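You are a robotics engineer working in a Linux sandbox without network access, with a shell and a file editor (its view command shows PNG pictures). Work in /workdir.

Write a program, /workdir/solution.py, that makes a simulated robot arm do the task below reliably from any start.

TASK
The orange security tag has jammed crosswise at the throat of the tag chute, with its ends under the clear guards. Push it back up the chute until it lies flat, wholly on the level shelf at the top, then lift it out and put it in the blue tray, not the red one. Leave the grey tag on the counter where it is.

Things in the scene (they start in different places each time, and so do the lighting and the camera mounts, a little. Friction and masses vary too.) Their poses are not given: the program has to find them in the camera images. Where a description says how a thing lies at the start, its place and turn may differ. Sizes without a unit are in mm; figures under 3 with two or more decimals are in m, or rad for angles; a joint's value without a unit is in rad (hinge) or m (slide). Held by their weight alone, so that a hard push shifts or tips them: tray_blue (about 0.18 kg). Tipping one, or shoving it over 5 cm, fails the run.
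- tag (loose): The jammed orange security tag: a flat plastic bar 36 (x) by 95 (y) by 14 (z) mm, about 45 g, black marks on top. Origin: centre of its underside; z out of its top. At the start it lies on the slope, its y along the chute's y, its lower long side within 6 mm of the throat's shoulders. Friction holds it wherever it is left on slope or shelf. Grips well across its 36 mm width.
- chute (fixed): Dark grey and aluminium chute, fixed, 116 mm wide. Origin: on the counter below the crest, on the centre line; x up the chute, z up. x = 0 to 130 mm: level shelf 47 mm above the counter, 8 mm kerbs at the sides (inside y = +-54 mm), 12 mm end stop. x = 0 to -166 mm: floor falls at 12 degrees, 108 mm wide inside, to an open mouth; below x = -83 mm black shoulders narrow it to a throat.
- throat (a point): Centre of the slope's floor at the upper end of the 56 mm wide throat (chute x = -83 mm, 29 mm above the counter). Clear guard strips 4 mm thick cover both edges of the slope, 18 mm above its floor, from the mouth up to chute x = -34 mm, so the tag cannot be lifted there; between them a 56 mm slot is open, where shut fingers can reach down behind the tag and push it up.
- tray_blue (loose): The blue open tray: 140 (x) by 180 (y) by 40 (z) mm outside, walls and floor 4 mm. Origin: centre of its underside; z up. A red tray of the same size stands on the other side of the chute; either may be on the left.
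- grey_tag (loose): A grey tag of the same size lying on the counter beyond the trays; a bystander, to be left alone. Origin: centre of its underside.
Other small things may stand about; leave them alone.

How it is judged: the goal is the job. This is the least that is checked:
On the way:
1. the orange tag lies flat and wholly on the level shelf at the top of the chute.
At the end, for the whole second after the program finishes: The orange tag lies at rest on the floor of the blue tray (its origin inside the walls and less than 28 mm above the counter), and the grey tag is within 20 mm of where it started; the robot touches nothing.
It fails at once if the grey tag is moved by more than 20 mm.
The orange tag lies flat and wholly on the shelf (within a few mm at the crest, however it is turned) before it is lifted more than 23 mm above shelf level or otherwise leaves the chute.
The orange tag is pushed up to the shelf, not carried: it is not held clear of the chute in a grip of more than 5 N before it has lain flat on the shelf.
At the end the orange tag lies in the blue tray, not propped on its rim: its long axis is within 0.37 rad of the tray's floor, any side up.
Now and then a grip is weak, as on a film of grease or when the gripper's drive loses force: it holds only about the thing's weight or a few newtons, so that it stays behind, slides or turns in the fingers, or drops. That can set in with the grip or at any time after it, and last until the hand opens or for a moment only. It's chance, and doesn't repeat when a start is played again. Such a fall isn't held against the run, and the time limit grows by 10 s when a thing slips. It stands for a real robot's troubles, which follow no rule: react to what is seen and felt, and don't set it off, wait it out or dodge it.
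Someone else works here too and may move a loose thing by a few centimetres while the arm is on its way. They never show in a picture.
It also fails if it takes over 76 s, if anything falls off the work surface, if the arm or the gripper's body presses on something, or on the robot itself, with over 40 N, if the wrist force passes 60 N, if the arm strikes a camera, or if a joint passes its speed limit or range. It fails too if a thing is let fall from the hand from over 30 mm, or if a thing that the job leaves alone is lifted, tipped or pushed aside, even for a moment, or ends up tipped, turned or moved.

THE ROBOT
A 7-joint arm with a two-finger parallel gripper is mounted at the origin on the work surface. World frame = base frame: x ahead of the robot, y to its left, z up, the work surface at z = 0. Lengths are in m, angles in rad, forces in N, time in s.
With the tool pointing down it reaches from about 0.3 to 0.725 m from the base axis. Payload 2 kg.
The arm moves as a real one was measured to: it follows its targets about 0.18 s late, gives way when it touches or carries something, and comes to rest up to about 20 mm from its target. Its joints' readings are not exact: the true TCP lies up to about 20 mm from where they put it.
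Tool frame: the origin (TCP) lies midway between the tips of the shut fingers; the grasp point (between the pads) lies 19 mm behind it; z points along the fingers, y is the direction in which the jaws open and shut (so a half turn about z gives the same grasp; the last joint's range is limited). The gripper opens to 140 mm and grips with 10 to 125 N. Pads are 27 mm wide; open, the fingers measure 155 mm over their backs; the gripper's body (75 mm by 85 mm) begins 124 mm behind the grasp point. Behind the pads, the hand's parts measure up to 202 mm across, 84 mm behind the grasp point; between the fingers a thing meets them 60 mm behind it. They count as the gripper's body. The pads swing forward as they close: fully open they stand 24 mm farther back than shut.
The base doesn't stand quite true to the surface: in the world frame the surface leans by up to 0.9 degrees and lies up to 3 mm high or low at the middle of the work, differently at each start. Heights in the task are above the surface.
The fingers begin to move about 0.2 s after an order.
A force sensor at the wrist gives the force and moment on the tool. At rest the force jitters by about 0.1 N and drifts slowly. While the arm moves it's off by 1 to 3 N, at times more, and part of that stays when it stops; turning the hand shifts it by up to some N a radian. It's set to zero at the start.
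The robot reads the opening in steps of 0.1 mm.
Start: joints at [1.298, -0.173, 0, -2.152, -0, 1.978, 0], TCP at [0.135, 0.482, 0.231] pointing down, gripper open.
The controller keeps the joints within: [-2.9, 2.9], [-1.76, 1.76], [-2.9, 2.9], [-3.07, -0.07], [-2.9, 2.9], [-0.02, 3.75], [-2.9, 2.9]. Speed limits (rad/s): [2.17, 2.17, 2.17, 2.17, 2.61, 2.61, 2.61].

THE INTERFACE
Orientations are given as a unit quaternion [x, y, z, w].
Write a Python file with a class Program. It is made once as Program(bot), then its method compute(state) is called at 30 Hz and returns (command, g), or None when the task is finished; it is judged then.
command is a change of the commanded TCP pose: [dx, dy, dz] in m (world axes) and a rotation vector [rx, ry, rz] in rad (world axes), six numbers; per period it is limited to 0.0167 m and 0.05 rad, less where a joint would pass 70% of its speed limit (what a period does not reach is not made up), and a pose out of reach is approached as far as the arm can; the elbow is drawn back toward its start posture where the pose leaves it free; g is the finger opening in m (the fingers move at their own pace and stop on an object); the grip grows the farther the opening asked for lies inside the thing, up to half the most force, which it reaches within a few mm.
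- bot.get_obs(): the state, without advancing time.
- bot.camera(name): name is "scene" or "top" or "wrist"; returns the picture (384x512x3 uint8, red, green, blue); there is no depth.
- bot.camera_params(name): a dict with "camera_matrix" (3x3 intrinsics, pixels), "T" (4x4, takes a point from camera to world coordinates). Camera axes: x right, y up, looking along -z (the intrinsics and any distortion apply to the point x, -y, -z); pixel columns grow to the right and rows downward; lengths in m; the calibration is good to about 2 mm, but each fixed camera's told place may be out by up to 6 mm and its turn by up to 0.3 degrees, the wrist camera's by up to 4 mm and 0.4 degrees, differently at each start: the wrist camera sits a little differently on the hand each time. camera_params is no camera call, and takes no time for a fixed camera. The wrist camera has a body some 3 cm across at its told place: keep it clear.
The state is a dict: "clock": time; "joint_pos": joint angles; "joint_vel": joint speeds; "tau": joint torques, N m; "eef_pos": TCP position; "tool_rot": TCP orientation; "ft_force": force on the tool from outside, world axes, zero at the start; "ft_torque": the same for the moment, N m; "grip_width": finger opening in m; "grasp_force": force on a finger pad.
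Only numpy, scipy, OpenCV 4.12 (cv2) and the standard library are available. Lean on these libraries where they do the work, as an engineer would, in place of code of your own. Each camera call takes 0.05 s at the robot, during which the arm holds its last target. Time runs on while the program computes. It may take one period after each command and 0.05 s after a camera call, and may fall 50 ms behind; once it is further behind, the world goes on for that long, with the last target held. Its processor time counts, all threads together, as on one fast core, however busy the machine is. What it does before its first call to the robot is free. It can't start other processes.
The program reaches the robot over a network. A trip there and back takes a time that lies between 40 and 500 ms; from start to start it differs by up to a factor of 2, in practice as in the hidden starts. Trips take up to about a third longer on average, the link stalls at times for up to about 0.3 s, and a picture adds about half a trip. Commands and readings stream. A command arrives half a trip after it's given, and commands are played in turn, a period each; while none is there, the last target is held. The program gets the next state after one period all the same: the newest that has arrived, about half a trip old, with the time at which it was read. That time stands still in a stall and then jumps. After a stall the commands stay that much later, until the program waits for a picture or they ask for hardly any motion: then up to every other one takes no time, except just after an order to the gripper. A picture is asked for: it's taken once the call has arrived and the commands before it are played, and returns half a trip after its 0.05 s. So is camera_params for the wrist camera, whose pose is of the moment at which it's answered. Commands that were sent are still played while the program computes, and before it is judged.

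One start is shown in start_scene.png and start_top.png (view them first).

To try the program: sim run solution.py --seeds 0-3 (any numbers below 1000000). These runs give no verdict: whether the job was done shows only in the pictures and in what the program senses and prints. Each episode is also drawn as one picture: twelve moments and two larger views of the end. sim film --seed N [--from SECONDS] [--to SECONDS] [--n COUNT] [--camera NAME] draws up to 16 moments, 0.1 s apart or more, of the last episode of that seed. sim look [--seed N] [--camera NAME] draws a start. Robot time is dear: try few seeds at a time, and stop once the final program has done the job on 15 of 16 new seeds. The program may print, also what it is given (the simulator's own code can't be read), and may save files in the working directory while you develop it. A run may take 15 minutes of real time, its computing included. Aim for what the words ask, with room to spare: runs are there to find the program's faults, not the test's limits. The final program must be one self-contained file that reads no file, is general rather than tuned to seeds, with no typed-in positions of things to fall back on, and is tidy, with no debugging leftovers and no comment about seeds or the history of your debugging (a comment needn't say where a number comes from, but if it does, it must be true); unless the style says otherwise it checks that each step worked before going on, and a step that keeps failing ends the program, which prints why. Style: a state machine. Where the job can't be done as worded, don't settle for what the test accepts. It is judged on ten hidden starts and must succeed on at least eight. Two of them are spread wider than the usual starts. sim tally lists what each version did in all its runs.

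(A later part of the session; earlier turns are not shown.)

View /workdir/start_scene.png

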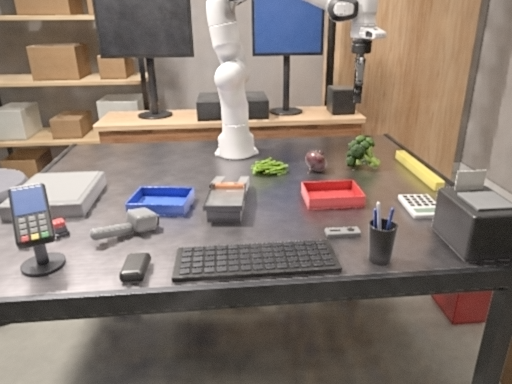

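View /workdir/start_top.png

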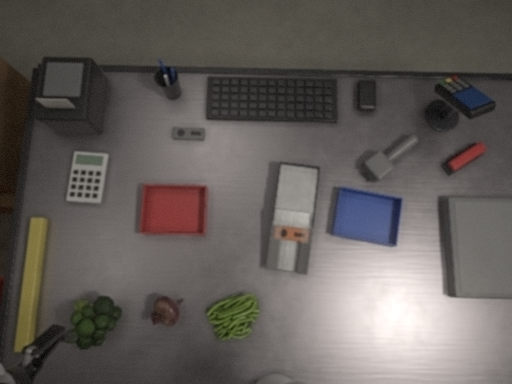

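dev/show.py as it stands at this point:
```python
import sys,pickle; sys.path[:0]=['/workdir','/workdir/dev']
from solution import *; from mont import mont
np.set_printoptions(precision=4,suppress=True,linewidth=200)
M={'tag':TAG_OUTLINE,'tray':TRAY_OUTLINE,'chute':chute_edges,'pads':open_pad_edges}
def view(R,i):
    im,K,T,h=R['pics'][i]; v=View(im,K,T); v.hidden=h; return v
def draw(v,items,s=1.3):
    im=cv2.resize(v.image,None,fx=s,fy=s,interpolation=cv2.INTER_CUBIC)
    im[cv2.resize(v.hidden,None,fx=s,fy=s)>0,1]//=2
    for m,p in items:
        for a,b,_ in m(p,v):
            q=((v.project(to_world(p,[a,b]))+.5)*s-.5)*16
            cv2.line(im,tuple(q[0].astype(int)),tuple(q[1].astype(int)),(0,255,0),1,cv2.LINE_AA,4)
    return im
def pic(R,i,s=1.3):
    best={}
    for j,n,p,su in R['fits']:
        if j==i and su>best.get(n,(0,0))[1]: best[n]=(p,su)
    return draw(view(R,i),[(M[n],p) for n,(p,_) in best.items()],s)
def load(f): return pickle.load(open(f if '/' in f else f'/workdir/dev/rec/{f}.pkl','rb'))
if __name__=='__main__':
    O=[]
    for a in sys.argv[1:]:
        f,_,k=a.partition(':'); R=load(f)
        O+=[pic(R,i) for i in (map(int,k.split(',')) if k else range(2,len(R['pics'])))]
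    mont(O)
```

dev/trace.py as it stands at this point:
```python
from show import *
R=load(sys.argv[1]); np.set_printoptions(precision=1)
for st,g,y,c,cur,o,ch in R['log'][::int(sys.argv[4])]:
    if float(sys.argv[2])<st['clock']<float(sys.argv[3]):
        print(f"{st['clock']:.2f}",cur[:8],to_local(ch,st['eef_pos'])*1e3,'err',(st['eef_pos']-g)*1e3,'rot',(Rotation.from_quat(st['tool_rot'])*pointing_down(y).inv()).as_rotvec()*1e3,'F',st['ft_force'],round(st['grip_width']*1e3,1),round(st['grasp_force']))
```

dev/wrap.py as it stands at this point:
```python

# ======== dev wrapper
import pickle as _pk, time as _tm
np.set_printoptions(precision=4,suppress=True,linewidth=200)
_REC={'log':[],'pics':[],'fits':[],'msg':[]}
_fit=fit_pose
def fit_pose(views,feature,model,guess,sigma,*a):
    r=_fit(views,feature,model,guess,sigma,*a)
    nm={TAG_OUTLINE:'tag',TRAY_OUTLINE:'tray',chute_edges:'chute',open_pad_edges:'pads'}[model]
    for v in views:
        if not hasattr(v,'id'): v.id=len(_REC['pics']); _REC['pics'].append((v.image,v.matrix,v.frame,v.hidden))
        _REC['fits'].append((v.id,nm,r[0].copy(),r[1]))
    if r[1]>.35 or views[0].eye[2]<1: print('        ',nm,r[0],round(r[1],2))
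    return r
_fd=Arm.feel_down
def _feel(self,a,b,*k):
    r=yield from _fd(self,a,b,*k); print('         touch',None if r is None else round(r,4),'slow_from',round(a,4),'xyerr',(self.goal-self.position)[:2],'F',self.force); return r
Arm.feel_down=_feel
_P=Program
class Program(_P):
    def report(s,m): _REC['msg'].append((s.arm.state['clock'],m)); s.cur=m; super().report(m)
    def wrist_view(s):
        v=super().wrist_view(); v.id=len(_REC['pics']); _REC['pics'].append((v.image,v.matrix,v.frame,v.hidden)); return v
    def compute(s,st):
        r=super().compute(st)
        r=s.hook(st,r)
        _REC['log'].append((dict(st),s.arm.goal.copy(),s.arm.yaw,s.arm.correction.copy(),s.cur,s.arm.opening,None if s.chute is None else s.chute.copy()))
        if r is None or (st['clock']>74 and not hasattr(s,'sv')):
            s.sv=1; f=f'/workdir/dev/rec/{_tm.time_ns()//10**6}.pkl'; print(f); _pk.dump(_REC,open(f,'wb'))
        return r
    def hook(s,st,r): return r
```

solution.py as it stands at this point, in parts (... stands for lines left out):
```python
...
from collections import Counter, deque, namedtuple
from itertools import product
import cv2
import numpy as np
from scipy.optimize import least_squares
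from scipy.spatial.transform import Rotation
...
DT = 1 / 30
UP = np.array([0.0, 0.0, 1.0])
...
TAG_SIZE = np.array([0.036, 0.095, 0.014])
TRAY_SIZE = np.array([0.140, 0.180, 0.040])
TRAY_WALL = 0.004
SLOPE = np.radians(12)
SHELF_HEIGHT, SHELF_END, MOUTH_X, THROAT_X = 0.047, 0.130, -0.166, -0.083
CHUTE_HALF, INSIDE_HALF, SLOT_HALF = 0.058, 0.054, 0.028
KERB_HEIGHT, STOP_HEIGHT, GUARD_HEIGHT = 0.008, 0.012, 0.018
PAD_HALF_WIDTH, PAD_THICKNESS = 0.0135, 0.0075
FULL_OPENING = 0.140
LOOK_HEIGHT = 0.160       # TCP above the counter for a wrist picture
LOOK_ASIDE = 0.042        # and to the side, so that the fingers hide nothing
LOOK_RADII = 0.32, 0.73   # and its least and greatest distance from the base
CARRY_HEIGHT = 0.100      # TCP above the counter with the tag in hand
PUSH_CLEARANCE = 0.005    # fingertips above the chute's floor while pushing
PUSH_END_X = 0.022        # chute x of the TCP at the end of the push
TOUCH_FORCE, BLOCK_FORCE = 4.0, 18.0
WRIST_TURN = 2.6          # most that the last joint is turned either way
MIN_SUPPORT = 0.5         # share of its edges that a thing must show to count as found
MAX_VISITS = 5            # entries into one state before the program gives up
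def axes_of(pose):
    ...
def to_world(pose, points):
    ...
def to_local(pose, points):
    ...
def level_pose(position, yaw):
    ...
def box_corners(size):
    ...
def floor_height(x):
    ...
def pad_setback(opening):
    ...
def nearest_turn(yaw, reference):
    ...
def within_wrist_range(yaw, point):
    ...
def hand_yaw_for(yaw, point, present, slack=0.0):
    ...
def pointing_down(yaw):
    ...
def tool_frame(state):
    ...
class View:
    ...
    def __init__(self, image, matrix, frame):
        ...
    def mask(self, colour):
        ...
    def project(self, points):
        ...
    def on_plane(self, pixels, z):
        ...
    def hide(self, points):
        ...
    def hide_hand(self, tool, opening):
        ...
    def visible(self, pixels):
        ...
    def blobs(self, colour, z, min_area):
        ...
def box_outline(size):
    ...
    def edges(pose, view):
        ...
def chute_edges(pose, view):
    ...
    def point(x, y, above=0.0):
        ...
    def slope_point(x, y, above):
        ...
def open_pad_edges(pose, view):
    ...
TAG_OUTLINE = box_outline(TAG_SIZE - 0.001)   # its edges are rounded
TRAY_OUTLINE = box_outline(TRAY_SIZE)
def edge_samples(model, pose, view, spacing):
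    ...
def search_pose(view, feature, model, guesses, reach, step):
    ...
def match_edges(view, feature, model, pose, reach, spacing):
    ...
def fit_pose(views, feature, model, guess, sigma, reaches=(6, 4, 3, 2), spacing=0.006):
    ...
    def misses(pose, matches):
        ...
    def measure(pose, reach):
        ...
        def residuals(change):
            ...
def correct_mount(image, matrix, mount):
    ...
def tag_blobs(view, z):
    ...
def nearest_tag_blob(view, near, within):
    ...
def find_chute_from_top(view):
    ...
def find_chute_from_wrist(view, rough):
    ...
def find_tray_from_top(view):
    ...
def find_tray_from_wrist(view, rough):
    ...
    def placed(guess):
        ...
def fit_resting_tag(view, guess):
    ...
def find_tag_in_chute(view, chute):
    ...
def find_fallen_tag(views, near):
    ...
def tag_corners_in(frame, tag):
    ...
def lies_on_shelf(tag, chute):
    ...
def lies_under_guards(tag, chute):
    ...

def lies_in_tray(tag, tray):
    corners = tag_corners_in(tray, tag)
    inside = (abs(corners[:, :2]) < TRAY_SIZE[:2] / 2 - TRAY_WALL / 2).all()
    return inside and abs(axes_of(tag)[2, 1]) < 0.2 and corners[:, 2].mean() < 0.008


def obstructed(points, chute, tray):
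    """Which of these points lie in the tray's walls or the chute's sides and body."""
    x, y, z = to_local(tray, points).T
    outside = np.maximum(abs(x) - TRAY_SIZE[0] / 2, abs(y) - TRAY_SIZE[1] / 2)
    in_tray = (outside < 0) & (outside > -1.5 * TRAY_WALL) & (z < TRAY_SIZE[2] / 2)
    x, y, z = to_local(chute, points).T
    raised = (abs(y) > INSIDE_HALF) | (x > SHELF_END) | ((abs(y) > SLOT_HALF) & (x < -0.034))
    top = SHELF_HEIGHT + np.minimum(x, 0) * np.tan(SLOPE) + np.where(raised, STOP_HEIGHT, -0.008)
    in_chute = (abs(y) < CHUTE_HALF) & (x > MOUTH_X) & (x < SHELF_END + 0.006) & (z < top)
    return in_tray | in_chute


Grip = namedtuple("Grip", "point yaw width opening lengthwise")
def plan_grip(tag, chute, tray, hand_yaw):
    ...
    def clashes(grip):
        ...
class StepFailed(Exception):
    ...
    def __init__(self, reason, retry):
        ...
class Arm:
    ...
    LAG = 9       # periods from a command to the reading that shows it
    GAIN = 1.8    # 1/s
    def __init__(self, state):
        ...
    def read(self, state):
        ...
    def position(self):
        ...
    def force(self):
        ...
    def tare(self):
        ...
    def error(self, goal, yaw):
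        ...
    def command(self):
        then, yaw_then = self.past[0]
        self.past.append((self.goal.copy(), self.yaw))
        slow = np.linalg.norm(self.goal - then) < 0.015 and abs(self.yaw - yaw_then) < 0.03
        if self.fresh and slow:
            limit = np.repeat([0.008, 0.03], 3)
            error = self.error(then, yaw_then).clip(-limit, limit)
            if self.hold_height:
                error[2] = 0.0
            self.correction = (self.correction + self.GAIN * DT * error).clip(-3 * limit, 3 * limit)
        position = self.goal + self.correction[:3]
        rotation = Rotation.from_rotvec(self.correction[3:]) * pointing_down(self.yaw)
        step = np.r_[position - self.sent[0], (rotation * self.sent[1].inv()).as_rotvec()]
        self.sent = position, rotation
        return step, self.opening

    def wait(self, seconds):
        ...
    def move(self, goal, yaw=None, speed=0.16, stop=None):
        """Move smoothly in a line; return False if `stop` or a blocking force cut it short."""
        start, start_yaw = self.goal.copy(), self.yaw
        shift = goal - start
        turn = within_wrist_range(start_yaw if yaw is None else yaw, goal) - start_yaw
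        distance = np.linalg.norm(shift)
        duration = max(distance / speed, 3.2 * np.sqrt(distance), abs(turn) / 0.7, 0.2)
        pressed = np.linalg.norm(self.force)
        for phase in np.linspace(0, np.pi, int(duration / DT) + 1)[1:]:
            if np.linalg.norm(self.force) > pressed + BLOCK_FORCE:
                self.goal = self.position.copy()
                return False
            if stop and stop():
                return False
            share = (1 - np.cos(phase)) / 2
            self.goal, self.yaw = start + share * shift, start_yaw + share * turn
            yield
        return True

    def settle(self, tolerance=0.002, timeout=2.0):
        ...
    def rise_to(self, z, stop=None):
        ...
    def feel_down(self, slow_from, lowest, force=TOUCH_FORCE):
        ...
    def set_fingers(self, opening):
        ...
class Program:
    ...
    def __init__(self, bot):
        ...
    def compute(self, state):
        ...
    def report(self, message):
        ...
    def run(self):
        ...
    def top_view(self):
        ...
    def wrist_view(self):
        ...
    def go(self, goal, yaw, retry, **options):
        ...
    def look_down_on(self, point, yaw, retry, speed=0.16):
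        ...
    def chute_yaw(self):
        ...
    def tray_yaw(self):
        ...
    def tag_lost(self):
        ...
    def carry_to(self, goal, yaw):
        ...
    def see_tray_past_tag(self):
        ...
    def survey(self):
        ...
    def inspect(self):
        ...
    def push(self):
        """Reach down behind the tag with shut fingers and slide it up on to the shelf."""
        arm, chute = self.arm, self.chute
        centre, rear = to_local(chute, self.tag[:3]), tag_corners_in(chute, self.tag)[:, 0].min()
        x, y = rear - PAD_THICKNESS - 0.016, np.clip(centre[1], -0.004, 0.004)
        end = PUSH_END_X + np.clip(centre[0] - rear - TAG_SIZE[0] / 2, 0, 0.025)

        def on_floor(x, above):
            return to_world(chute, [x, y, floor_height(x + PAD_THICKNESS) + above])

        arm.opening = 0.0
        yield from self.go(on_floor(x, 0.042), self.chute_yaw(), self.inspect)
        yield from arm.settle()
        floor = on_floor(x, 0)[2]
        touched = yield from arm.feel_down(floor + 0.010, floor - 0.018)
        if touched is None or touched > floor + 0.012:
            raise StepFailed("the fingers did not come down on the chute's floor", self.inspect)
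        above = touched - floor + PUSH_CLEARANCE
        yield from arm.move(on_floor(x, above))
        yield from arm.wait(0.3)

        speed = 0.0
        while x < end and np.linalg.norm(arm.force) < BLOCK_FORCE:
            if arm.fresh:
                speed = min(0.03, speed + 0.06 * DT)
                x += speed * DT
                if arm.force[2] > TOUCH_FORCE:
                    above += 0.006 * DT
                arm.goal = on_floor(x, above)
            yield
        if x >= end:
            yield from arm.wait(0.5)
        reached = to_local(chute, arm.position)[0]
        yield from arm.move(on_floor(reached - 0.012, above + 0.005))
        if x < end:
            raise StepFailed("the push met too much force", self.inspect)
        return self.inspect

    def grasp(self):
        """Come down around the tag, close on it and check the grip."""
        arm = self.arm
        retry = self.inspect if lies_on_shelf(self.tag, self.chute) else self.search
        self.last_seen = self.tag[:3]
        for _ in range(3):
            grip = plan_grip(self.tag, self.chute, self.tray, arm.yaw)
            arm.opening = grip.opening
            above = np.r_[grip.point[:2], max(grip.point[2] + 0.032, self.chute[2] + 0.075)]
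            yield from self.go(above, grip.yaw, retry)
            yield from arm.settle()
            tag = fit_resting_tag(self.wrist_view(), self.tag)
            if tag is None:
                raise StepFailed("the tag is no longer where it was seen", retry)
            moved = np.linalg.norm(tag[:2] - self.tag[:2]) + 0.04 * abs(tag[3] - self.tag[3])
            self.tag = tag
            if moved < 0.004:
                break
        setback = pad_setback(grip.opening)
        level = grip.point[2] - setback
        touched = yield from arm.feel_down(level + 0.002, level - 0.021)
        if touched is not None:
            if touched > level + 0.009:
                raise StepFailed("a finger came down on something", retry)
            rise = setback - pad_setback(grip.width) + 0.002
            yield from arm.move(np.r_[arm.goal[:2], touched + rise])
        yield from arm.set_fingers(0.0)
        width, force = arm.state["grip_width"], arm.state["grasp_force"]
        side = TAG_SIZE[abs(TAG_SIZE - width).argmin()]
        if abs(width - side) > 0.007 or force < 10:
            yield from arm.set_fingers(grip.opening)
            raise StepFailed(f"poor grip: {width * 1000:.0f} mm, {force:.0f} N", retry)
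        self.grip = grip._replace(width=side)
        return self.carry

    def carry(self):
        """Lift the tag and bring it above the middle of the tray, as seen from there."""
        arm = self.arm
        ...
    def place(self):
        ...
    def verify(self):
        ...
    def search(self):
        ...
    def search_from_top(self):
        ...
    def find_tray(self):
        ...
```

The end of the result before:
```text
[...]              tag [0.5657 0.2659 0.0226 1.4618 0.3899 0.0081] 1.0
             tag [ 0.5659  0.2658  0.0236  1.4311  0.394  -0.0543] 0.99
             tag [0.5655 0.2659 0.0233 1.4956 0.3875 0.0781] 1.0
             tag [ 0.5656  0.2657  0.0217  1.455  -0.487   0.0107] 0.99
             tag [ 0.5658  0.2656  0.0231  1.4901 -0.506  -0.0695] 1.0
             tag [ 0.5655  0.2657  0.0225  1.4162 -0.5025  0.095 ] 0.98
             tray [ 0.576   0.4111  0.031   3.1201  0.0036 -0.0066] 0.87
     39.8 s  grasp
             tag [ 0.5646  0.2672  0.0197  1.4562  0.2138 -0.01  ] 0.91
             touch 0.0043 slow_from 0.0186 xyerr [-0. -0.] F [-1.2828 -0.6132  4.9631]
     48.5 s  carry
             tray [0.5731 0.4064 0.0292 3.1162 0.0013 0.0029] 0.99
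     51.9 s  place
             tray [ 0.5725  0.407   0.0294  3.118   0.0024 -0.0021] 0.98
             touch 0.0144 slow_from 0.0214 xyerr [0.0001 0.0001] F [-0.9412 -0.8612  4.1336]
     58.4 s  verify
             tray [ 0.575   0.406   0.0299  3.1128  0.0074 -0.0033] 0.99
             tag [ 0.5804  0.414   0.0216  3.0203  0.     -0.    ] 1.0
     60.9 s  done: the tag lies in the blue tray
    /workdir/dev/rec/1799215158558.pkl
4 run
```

```bash
cd /workdir; python3 dev/show.py 1799215158237:7,8,9 1799215163998:6,7,8,9,10,11,12,13,14; python3 dev/trace.py 1799215163998 46 52 5;python3 dev/trace.py 1799215163998 57 64 8
```

View /workdir/m.png

```text
46.02 grasp [-27.7  89.   16.6] err [ 0.6  0.8 10.1] rot [ 1.2  1.1 -3. ] F [-0.1  0.  -0.1] 76.0 0
46.19 grasp [-27.5  89.1  14.9] err [ 0.9  0.9 10.5] rot [ 1.4  0.7 -3. ] F [-0.1  0.  -0.3] 76.0 0
46.36 grasp [-27.3  89.1  13. ] err [ 1.1  1.  10.5] rot [ 1.5  0.6 -3. ] F [0.1 0.2 0. ] 76.0 0
46.52 grasp [-27.1  89.1  11. ] err [ 1.2  1.  10.5] rot [ 1.4  0.6 -3.1] F [-0.1  0.2  0.4] 76.0 0
46.69 grasp [-27.1  89.1   9. ] err [ 1.3  1.1 10.6] rot [ 1.4  0.7 -3.1] F [ 0.3  0.2 -0. ] 76.0 0
46.86 grasp [-27.2  89.1   7. ] err [ 1.2  1.  10.6] rot [ 1.4  0.6 -3.1] F [ 0.4  0.3 -0. ] 76.0 0
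47.02 grasp [-27.6  89.1   5. ] err [ 0.8  0.9 10.5] rot [ 1.4  0.6 -3.1] F [-0.1  0.2  0.4] 76.0 0
47.19 grasp [-28.  89.   3.] err [ 0.4  0.7 10.5] rot [ 1.4  0.5 -3. ] F [0.  0.3 0. ] 76.0 0
47.35 grasp [-28.4  89.1   1.2] err [ 0.1  0.7 10.7] rot [ 1.5  0.4 -2.9] F [-0.1  0.   0.4] 76.0 0
47.52 grasp [-28.6  89.1  -0.8] err [-0.1  0.7 10.8] rot [ 1.5  0.2 -2.7] F [0.3 0.3 0.3] 76.0 0
47.69 grasp [-28.7  89.2  -2.7] err [-0.2  0.7 10.9] rot [ 1.5  0.1 -2.7] F [0.1 0.2 0.3] 76.0 0
47.86 grasp [-28.8  89.2  -4.6] err [-0.3  0.7 11. ] rot [ 1.5  0.  -2.5] F [-0.3  0.3  2.3] 76.0 1
48.02 grasp [-28.7  89.2  -4.7] err [-0.2  0.7 -4. ] rot [ 1.6 -0.3 -2.5] F [-1.9 -0.3  5.1] 76.0 2
48.19 grasp [-28.5  89.3  -4.4] err [-0.   0.8 -6.3] rot [ 1.8 -0.7 -2.5] F [0.5 0.4 0.1] 76.0 0
48.36 grasp [-27.6  89.3  -2.8] err [ 0.9  1.  -4.8] rot [ 2.7 -3.2 -2.4] F [ 0.1  0.3 -0.2] 76.0 0
48.52 grasp [-26.1  89.1  -0.3] err [ 2.3  1.3 -2.2] rot [ 4.  -7.4 -2.2] F [0.6 0.1 0.1] 59.9 0
48.69 grasp [-21.2  88.4   3.6] err [7.2 1.8 1.7] rot [  6.5 -18.5  -1.2] F [ 0.6  0.3 -0.1] 32.4 63
48.86 carry [-21.3  88.6   3.6] err [7.1 2.  0.6] rot [  6.6 -18.5  -1. ] F [ 0.3  0.2 -0.4] 32.4 63
49.02 carry [-21.4  89.1   3.5] err [  6.8   2.4 -11. ] rot [  6.8 -18.1  -0.3] F [ 0.4 -0.1 -0.2] 32.4 63
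49.19 carry [-23.4  89.1   3.4] err [  4.9   2.  -32.6] rot [  4.8 -12.9   0.1] F [ 0.5 -0.1 -1. ] 32.4 63
49.36 carry [-26.7  88.9  10.3] err [  1.7   0.9 -51.2] rot [ 2.2 -5.1  0.3] F [ 0.1  0.2 -1.7] 32.4 63
49.52 carry [-27.4  88.7  24. ] err [ 0.2 -0.2  0. ] rot [ 2.4 -4.6  0.5] F [  4.5   1.9 -24.4] 32.2 62
49.69 carry [-27.5  88.6  25.4] err [  0.2  -0.4 -10.6] rot [ 1.4 -1.3  0.2] F [  4.5   0.8 -22.4] 32.2 63
49.85 carry [-27.4  88.5  25.6] err [  0.2  -0.4 -31.4] rot [ 1.3 -0.9  0.1] F [  4.6   0.8 -23.4] 32.2 63
50.02 carry [-27.5  87.8  29.8] err [  0.3  -1.2 -50. ] rot [-1.5  5.4 -0.7] F [  4.1   0.6 -25.1] 32.0 62
50.19 carry [-28.1  89.3  49.7] err [ -0.7   0.3 -46.5] rot [-4.2 16.5  1.5] F [  0.6   4.  -16.1] 31.6 62
50.36 carry [-25.3  98.1  93.6] err [-0.5  9.3 -7. ] rot [ 3.3  9.8 14.3] F [-0.6  1.7 -0.6] 31.5 62
50.52 carry [-25.1  94.2 134.4] err [ 0.7 -3.7 33.8] rot [10.6 -6.4  7.2] F [ 0.5 -0.1  1.8] 31.5 62
50.69 carry [-25.9  92.1 144.2] err [  0.9 -27.2  43.6] rot [ 12.8 -11.3   1.4] F [-0.  -0.  -0.2] 31.5 62
50.86 carry [-28.   96.2 139.8] err [ -1.4 -53.2  39.2] rot [10.3 -4.   3.8] F [ 0.7 -0.8 -0.6] 31.5 62
51.02 carry [-28.  116.  136.7] err [ -5.4 -66.3  36. ] rot [11.1 -0.5  6.2] F [-0.6 -0.8 -0.1] 31.5 62
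51.19 carry [-22.4 147.8 137.4] err [ -7.1 -63.5  36.6] rot [14.2 -5.1  8.6] F [ 0.4  0.9 -0.9] 31.5 62
51.36 carry [-16.3 180.8 138.1] err [ -8.9 -51.4  37.2] rot [14.8 -5.5 11.6] F [1.5 0.1 0.1] 31.5 62
51.52 carry [-10.2 208.7 137.8] err [ -9.6 -32.3  36.8] rot [14.7 -4.4 14.7] F [ 0.8 -0.9 -0.1] 31.5 62
51.69 carry [ -4.8 227.9 136.8] err [ -9.  -12.6  35.7] rot [14.2 -3.1 17.5] F [ 0.8  0.5 -1.1] 31.5 62
51.86 carry [ -1.1 235.9 135.6] err [-7.5 -3.9 34.5] rot [13.8 -1.7 18.4] F [0.1 0.1 0.1] 31.5 62
57.01 place [  2.5 231.4  55.4] err [-1.6 -1.9 16.6] rot [-2.5 -3.5 -3.2] F [-0.1  0.3 -0.2] 31.5 62
57.27 place [  0.4 231.2  50.8] err [-3.5 -2.6 19.5] rot [-0.9 -2.8 -4.6] F [-0.1  0.8 -0.9] 31.5 62
57.54 place [  0.5 231.6  44.4] err [-3.5 -2.2 20.5] rot [ 0.1 -1.9 -5.4] F [ 0.2  0.7 -0. ] 31.5 62
58.04 place [  1.5 233.8  40.3] err [-3.1  0.1 -1.4] rot [ 4.7 -2.7 -6.8] F [-1.   0.8  5.9] 31.5 62
58.30 place [  4.2 233.9  42.5] err [-0.4  0.9  0.8] rot [ 7. -7. -8.] F [ 0.3  0.7 -0.5] 34.9 15
58.58 place [  4.8 233.3  42.8] err [0.2 0.5 1.7] rot [ 7.  -7.8 -6.4] F [ 0.1  0.3 -0.5] 35.1 11
58.84 place [  5.  233.3  42.9] err [0.4 0.5 5. ] rot [ 7.2 -8.1 -3.2] F [ 0.3  0.3 -0.8] 35.1 11
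59.11 place [  4.7 233.2  41.9] err [0.2 0.3 7.2] rot [ 6.3 -6.9 -1. ] F [-0.1 -0.1 -0. ] 35.1 12
59.38 place [  5.3 233.4  40.3] err [0.7 0.7 8.9] rot [ 5.8 -6.  -0.4] F [-0.3  0.6  1.5] 35.1 12
59.64 place [  5.9 234.2  38.9] err [ 1.2  1.6 10.6] rot [ 5.5 -5.3  0.2] F [0.2 0.9 2.2] 35.1 12
59.91 place [  6.2 235.   37.7] err [ 1.3  2.5 12.6] rot [ 5.1 -4.7  1.2] F [0.3 0.8 2.6] 35.1 12
60.17 place [  5.9 234.7  35.2] err [ 1.1  2.  13.3] rot [ 3.2 -2.2  0.9] F [-0.3  0.7  2.5] 35.1 12
60.44 place [  4.8 233.6  31.9] err [ 0.2  0.7 13.2] rot [0.1 1.9 0.1] F [0.  0.6 2.7] 35.1 12
60.71 place [  3.8 233.   29.4] err [-0.6 -0.1 13.9] rot [-2.1  4.9 -0.2] F [0.4 1.3 3. ] 35.1 12
60.98 place [  2.8 232.6  27.1] err [-1.4 -0.8 14.9] rot [-4.1  7.8 -0.4] F [0.2 1.4 2.9] 35.1 12
61.24 place [  1.9 232.2  25. ] err [-2.1 -1.4 16. ] rot [-6.  10.4 -0.4] F [0.2 1.2 3.4] 35.1 13
61.51 place [  1.8 232.7  22.9] err [-2.4 -1.  17. ] rot [-6.2 10.7  0.3] F [-0.2  0.6  3.9] 35.1 13
61.77 place [  2.3 233.8  19.7] err [-2.1  0.2 17. ] rot [-5.1  9.3  1.5] F [-0.6  1.1  3.9] 35.1 13
62.03 place [  3.8 233.9  16.4] err [-0.7  0.7 16.9] rot [-3.3  6.5  1. ] F [-0.5  0.9  4.1] 35.1 13
62.30 place [  5.4 233.8  13.4] err [ 0.9  1.  17.1] rot [-1.5  3.3  0. ] F [-1.2  0.7  6.1] 35.1 14
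62.58 place [  6.4 233.4  13.3] err [ 2.   0.8 20.3] rot [-0.6  1.1 -0.8] F [-1.2  0.1  7.2] 35.1 13
62.83 place [  6.4 233.4  13.2] err [ 2.   0.8 -0.1] rot [-0.5  1.  -0.8] F [-1.7 -0.4 10.1] 35.2 14
63.11 place [  6.5 233.3  13.5] err [ 2.1  0.8 -0.7] rot [-0.3  0.5 -1. ] F [-0.4  0.6  3.5] 35.1 13
63.38 place [  6.4 233.2  13.3] err [ 2.1  0.7 -0.9] rot [-0.4  0.6 -1. ] F [0.2 0.1 0.2] 43.1 0
63.64 verify [  4.7 231.4  10.7] err [ 0.9 -1.5 -4.6] rot [-2.4  2.1 -1.5] F [0.2 0.1 0.1] 60.0 0
63.91 verify [  4.6 231.7  10.6] err [  0.7  -1.3 -28.5] rot [-2.1  1.7 -1. ] F [ 0.3  0.3 -0.1] 60.0 0
Traceback (most recent call last):
  File "/workdir/dev/show.py", line 25, in <module>
    O+=[pic(R,i) for i in (map(int,k.split(',')) if k else range(2,len(R['pics'])))]
        ~~~^^^^^
  File "/workdir/dev/show.py", line 19, in pic
    return draw(view(R,i),[(M[n],p) for n,(p,_) in best.items()],s)
                ~~~~^^^^^
  File "/workdir/dev/show.py", line 6, in view
    im,K,T,h=R['pics'][i]; v=View(im,K,T); v.hidden=h; return v
             ~~~~~~~~~^^^
IndexError: list index out of range
```

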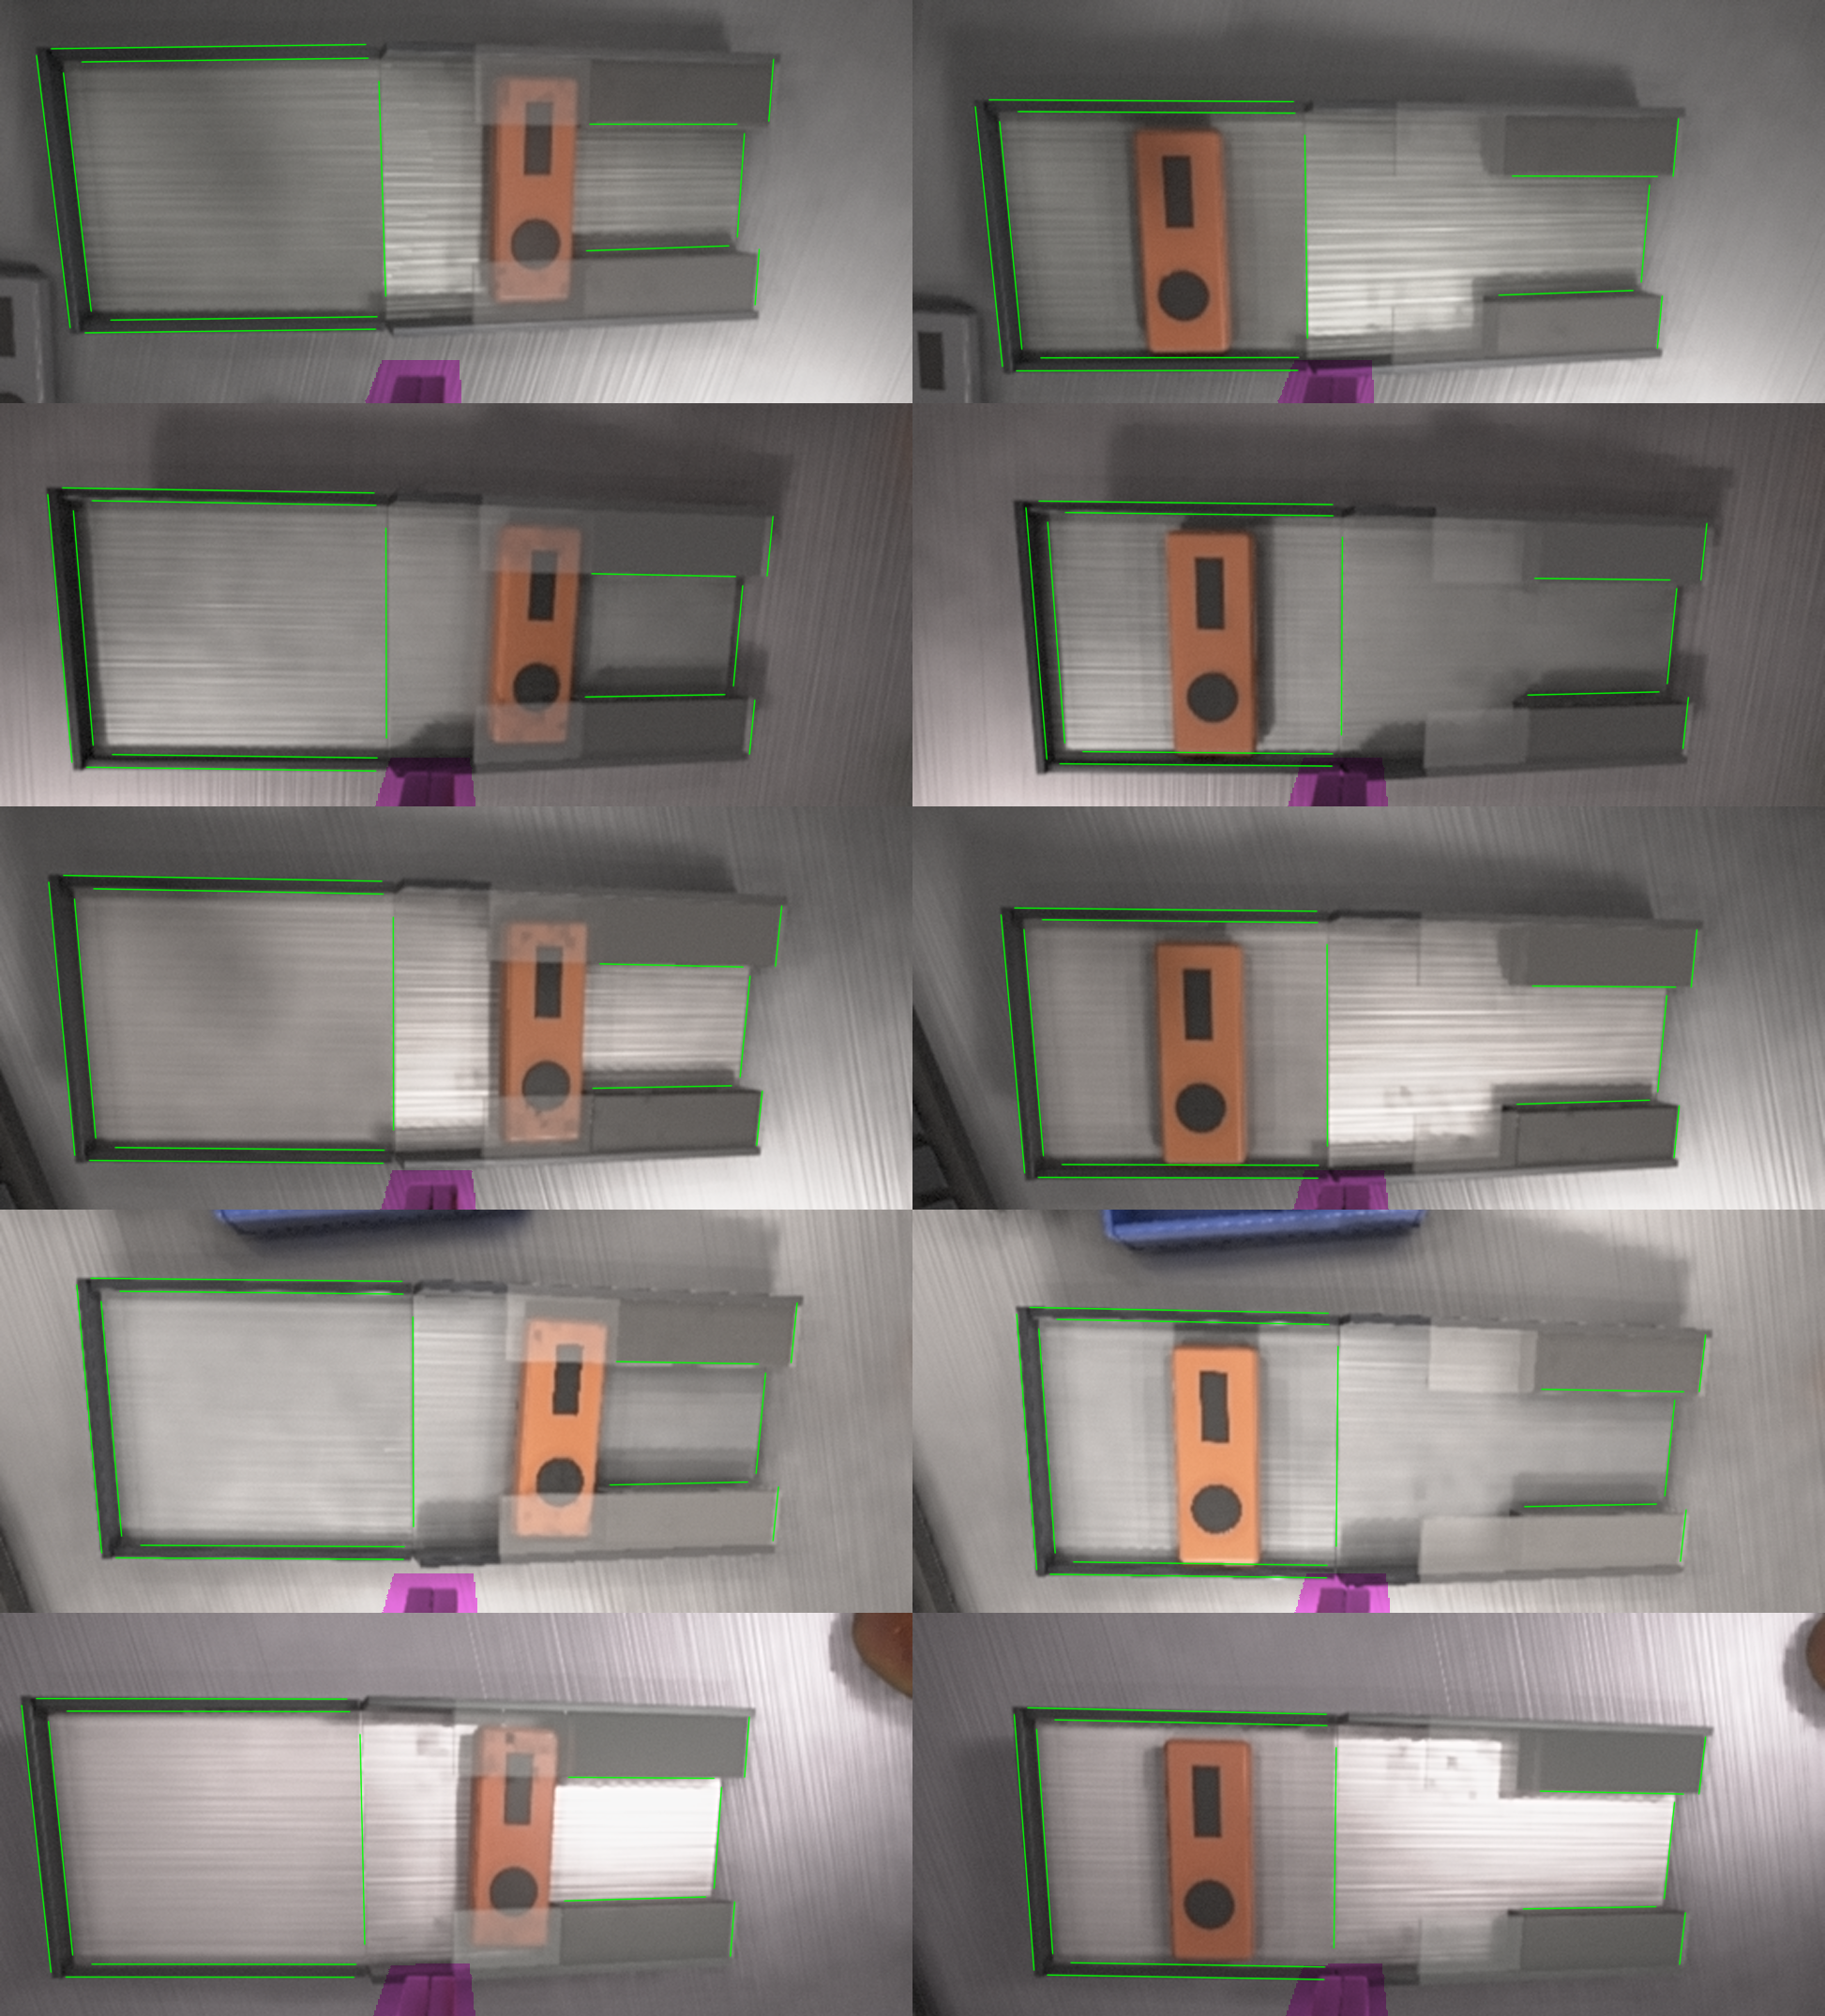

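```bash
cd /workdir; python3 - <<'E'
s=open('solution.py').read()
def rep(a,b,n=1):
    global s
    assert s.count(a)==n,(a,s.count(a)); s=s.replace(a,b)
rep('''        self.sent = position, rotation
        return step''','''        step /= max(1.0, np.linalg.norm(step[:3]) / 0.012, np.linalg.norm(step[3:]) / 0.04)
        self.sent = self.sent[0] + step[:3], Rotation.from_rotvec(step[3:]) * self.sent[1]
        return step''')
rep('''        pressed = np.linalg.norm(self.force)
''','')
rep('''> pressed + BLOCK_FORCE:
                self.goal = self.position.copy()
''','''> BLOCK_FORCE:
                self.goal = self.position.copy()
                yield from self.wait(0.6)
''')
rep('''def obstructed(''','''def way_out_from_under(tag, chute):
    """The level shift that frees a tag lying partly beneath the chute's slope, or None."""
    x, y, z = tag_corners_in(chute, tag).T
    side = np.sign(y.mean())
    overlap = CHUTE_HALF + 0.004 - (side * y).min()
    beside = abs(y.mean()) > CHUTE_HALF and MOUTH_X < x.mean() < 0.02
    if not (beside and overlap > 0 and z.mean() < 0.025):
        return None
    return to_world(level_pose(np.zeros(3), chute[3]), [0, side * (overlap + 0.004), 0])


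def obstructed(''')
rep('''        self.grip = grip._replace(width=side)
''','''        self.grip = grip._replace(width=side)
        way_out = way_out_from_under(self.tag, self.chute)
        if way_out is not None:
            yield from self.carry_to(arm.goal + way_out + 0.002 * UP, None)
            yield from arm.wait(0.3)
''')
rep('''        yield from arm.move(on_floor(reached - 0.012, above + 0.005))
''','''        arm.goal = on_floor(reached, above)
        yield from arm.move(on_floor(reached - 0.012, above + 0.005))
''')
open('solution.py','w').write(s)
E
python3 dev/show.py 1799215158237:7,8,9 1799215163998:6,7,8,9,10,11,12,13
(cat solution.py dev/wrap.py dev/drop.py; echo "MODES={.6047:(.022,0,.035),.5731:(.02,.2,.035)}") | sed 's/if r\[1\]>.35 or views\[0\].eye\[2\]<1/if nm!="chute" and nm!="pads"/' > dev/rund.py; sim run dev/rund.py --seeds 0,1 | grep -v -e drawn
```

View /workdir/m.png

```text
seed 0: ran (65.43 s, 0.97 s of it while the program computed)
  peaks (forces smoothed over 0.04 s; joint_speed as a share of its limit): {'wrist_N': 6.67, 'joint_speed': 0.29}
  printed:
      0.0 s  survey
             tray [ 0.441  -0.2657  0.0185  2.9464  0.0011 -0.0001] 0.99
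      0.0 s  inspect
             tag [ 0.5491  0.0281  0.0503  5.9942 -0.2094  0.    ] 0.92
      4.7 s  push
             touch 0.0339 slow_from 0.0452 xyerr [-0.      0.0006] F [-2.1111 -0.4298  4.5866]
     16.1 s  inspect
             tag [ 0.6628 -0.0086  0.0679  5.9594 -0.      0.0003] 1.0
     18.1 s  grasp
             tag [ 0.6622 -0.0078  0.0675  5.9673 -0.0001  0.0002] 1.0
             touch 0.0516 slow_from 0.0643 xyerr [0.0005 0.0007] F [-1.73   -0.0927  4.1533]
     26.2 s  carry
             tray [ 0.44   -0.2789  0.0265  2.9283 -0.0006  0.0027] 1.0
     34.7 s  carry failed: TEST DROP
     34.7 s  search
             tag [ 0.4819 -0.1429  0.0228  2.9228 -0.0022 -0.0072] 1.0
             tag [ 0.4821 -0.1428  0.0224  2.9239 -0.1282 -0.0126] 1.0
             tag [ 0.4821 -0.1429  0.0225  2.9189 -0.1275  0.0056] 1.0
             tag [ 0.482  -0.143   0.0224  2.9195  0.5835 -0.0062] 0.98
             tag [ 0.482  -0.1429  0.0223  2.897   0.5902 -0.0553] 1.0
             tag [ 0.482  -0.1431  0.0227 -3.347   0.5813  0.0316] 0.98
             tag [ 0.4822 -0.1429  0.0228  2.9301 -0.2412 -0.0236] 0.99
             tag [ 0.4823 -0.1427  0.022  -3.3326 -0.2522 -0.0734] 0.98
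             tag [ 0.4821 -0.143   0.0228  2.8993 -0.2442  0.0521] 0.98
             tray [ 0.4401 -0.2809  0.029   2.922  -0.0004  0.0102] 0.98
     41.6 s  grasp
             tag [ 0.4814 -0.1405  0.0212  2.9234 -0.0022 -0.0068] 0.87
             touch 0.0017 slow_from 0.0193 xyerr [-0.0002 -0.0001] F [-2.8124  0.7767  6.1845]
     50.7 s  carry
             tray [ 0.4392 -0.2796  0.0259  2.9275 -0.0011  0.0017] 1.0
     54.1 s  place
             tray [ 0.439  -0.2783  0.0265  2.9273  0.0052  0.0085] 1.0
             touch 0.0101 slow_from 0.0185 xyerr [-0.0003  0.    ] F [-0.5985  0.8315  4.2496]
     60.7 s  verify
             tray [ 0.4395 -0.2812  0.0269  2.9227  0.0041  0.006 ] 1.0
             tag [ 0.4439 -0.2812  0.0189  2.8932  0.     -0.    ] 1.0
     63.7 s  done: the tag lies in the blue tray
    /workdir/dev/rec/1799215279346.pkl
seed 1: ran (64.89 s, 1.18 s of it while the program computed)
  peaks (forces smoothed over 0.04 s; joint_speed as a share of its limit): {'wrist_N': 5.89, 'joint_speed': 0.37}
  printed:
      0.0 s  survey
             tray [ 0.5193  0.3849  0.0186 -0.0054 -0.0005 -0.0003] 0.99
      0.0 s  inspect
             tag [ 0.5282  0.1297  0.048   0.2481 -0.2094  0.    ] 0.91
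      4.3 s  push
             touch 0.0322 slow_from 0.044 xyerr [-0.0005  0.0005] F [-1.418  -0.6178  4.0263]
     16.2 s  inspect
             tag [ 0.6419  0.1587  0.0644  0.2564 -0.0001  0.0002] 0.99
     19.0 s  grasp
             tag [ 0.6404  0.1602  0.0634  0.2573 -0.0001  0.    ] 1.0
             touch 0.0481 slow_from 0.0608 xyerr [ 0.0001 -0.0001] F [-1.4044 -0.3593  4.1512]
     27.4 s  carry
             tray [ 0.5362  0.3689  0.0283 -0.0091 -0.0022 -0.0036] 0.99
     33.6 s  carry failed: TEST DROP
     33.6 s  search
             tag [ 0.5423  0.2228  0.0237  0.0095  0.0432 -0.0559] 0.73
             tag [ 0.5439  0.2331  0.015  -0.0363 -0.0639 -0.4927] 0.59
             tag [ 0.5438  0.2328  0.0158 -0.0541 -0.0403 -0.4615] 0.6
             tag [ 0.5429  0.223   0.0221  0.0031  0.212  -0.0605] 0.73
             tag [ 0.5432  0.2315  0.0188 -0.2077  0.32   -0.523 ] 0.56
             tag [0.5432 0.23   0.011  0.2846 0.2171 0.8054] 0.57
             tag [ 0.5427  0.2226  0.0221  0.0253 -0.5509 -0.0146] 0.71
             tag [ 0.5435  0.2368  0.0161  0.2645 -0.5567 -0.6167] 0.6
             tag [ 0.5429  0.2227  0.0208 -0.0146 -0.5554  0.0824] 0.72
             tray [ 0.5375  0.3765  0.0278  0.0013  0.0018 -0.002 ] 0.85
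     40.7 s  grasp
             tag [ 0.5409  0.2209  0.0239  0.0158  0.0432 -0.0558] 0.66
             touch 0.0016 slow_from 0.0202 xyerr [ 0.0001 -0.0004] F [-1.9942 -0.6914  6.0374]
     50.7 s  carry
             tray [ 0.5321  0.3847  0.027   0.0062 -0.0027  0.0068] 0.99
     53.9 s  place
             tray [ 0.5309  0.3856  0.0274  0.0065 -0.0023  0.0036] 0.97
             touch 0.016 slow_from 0.0194 xyerr [0.     0.0002] F [-0.8589 -0.9975  4.0118]
     61.0 s  verify
             tray [ 0.5327  0.384   0.0285 -0.002  -0.0045 -0.0018] 0.99
             tag [ 0.5402  0.3789  0.0188  0.0192  0.0001 -0.0001] 1.0
     63.2 s  done: the tag lies in the blue tray
    /workdir/dev/rec/1799215284850.pkl
2 run
```

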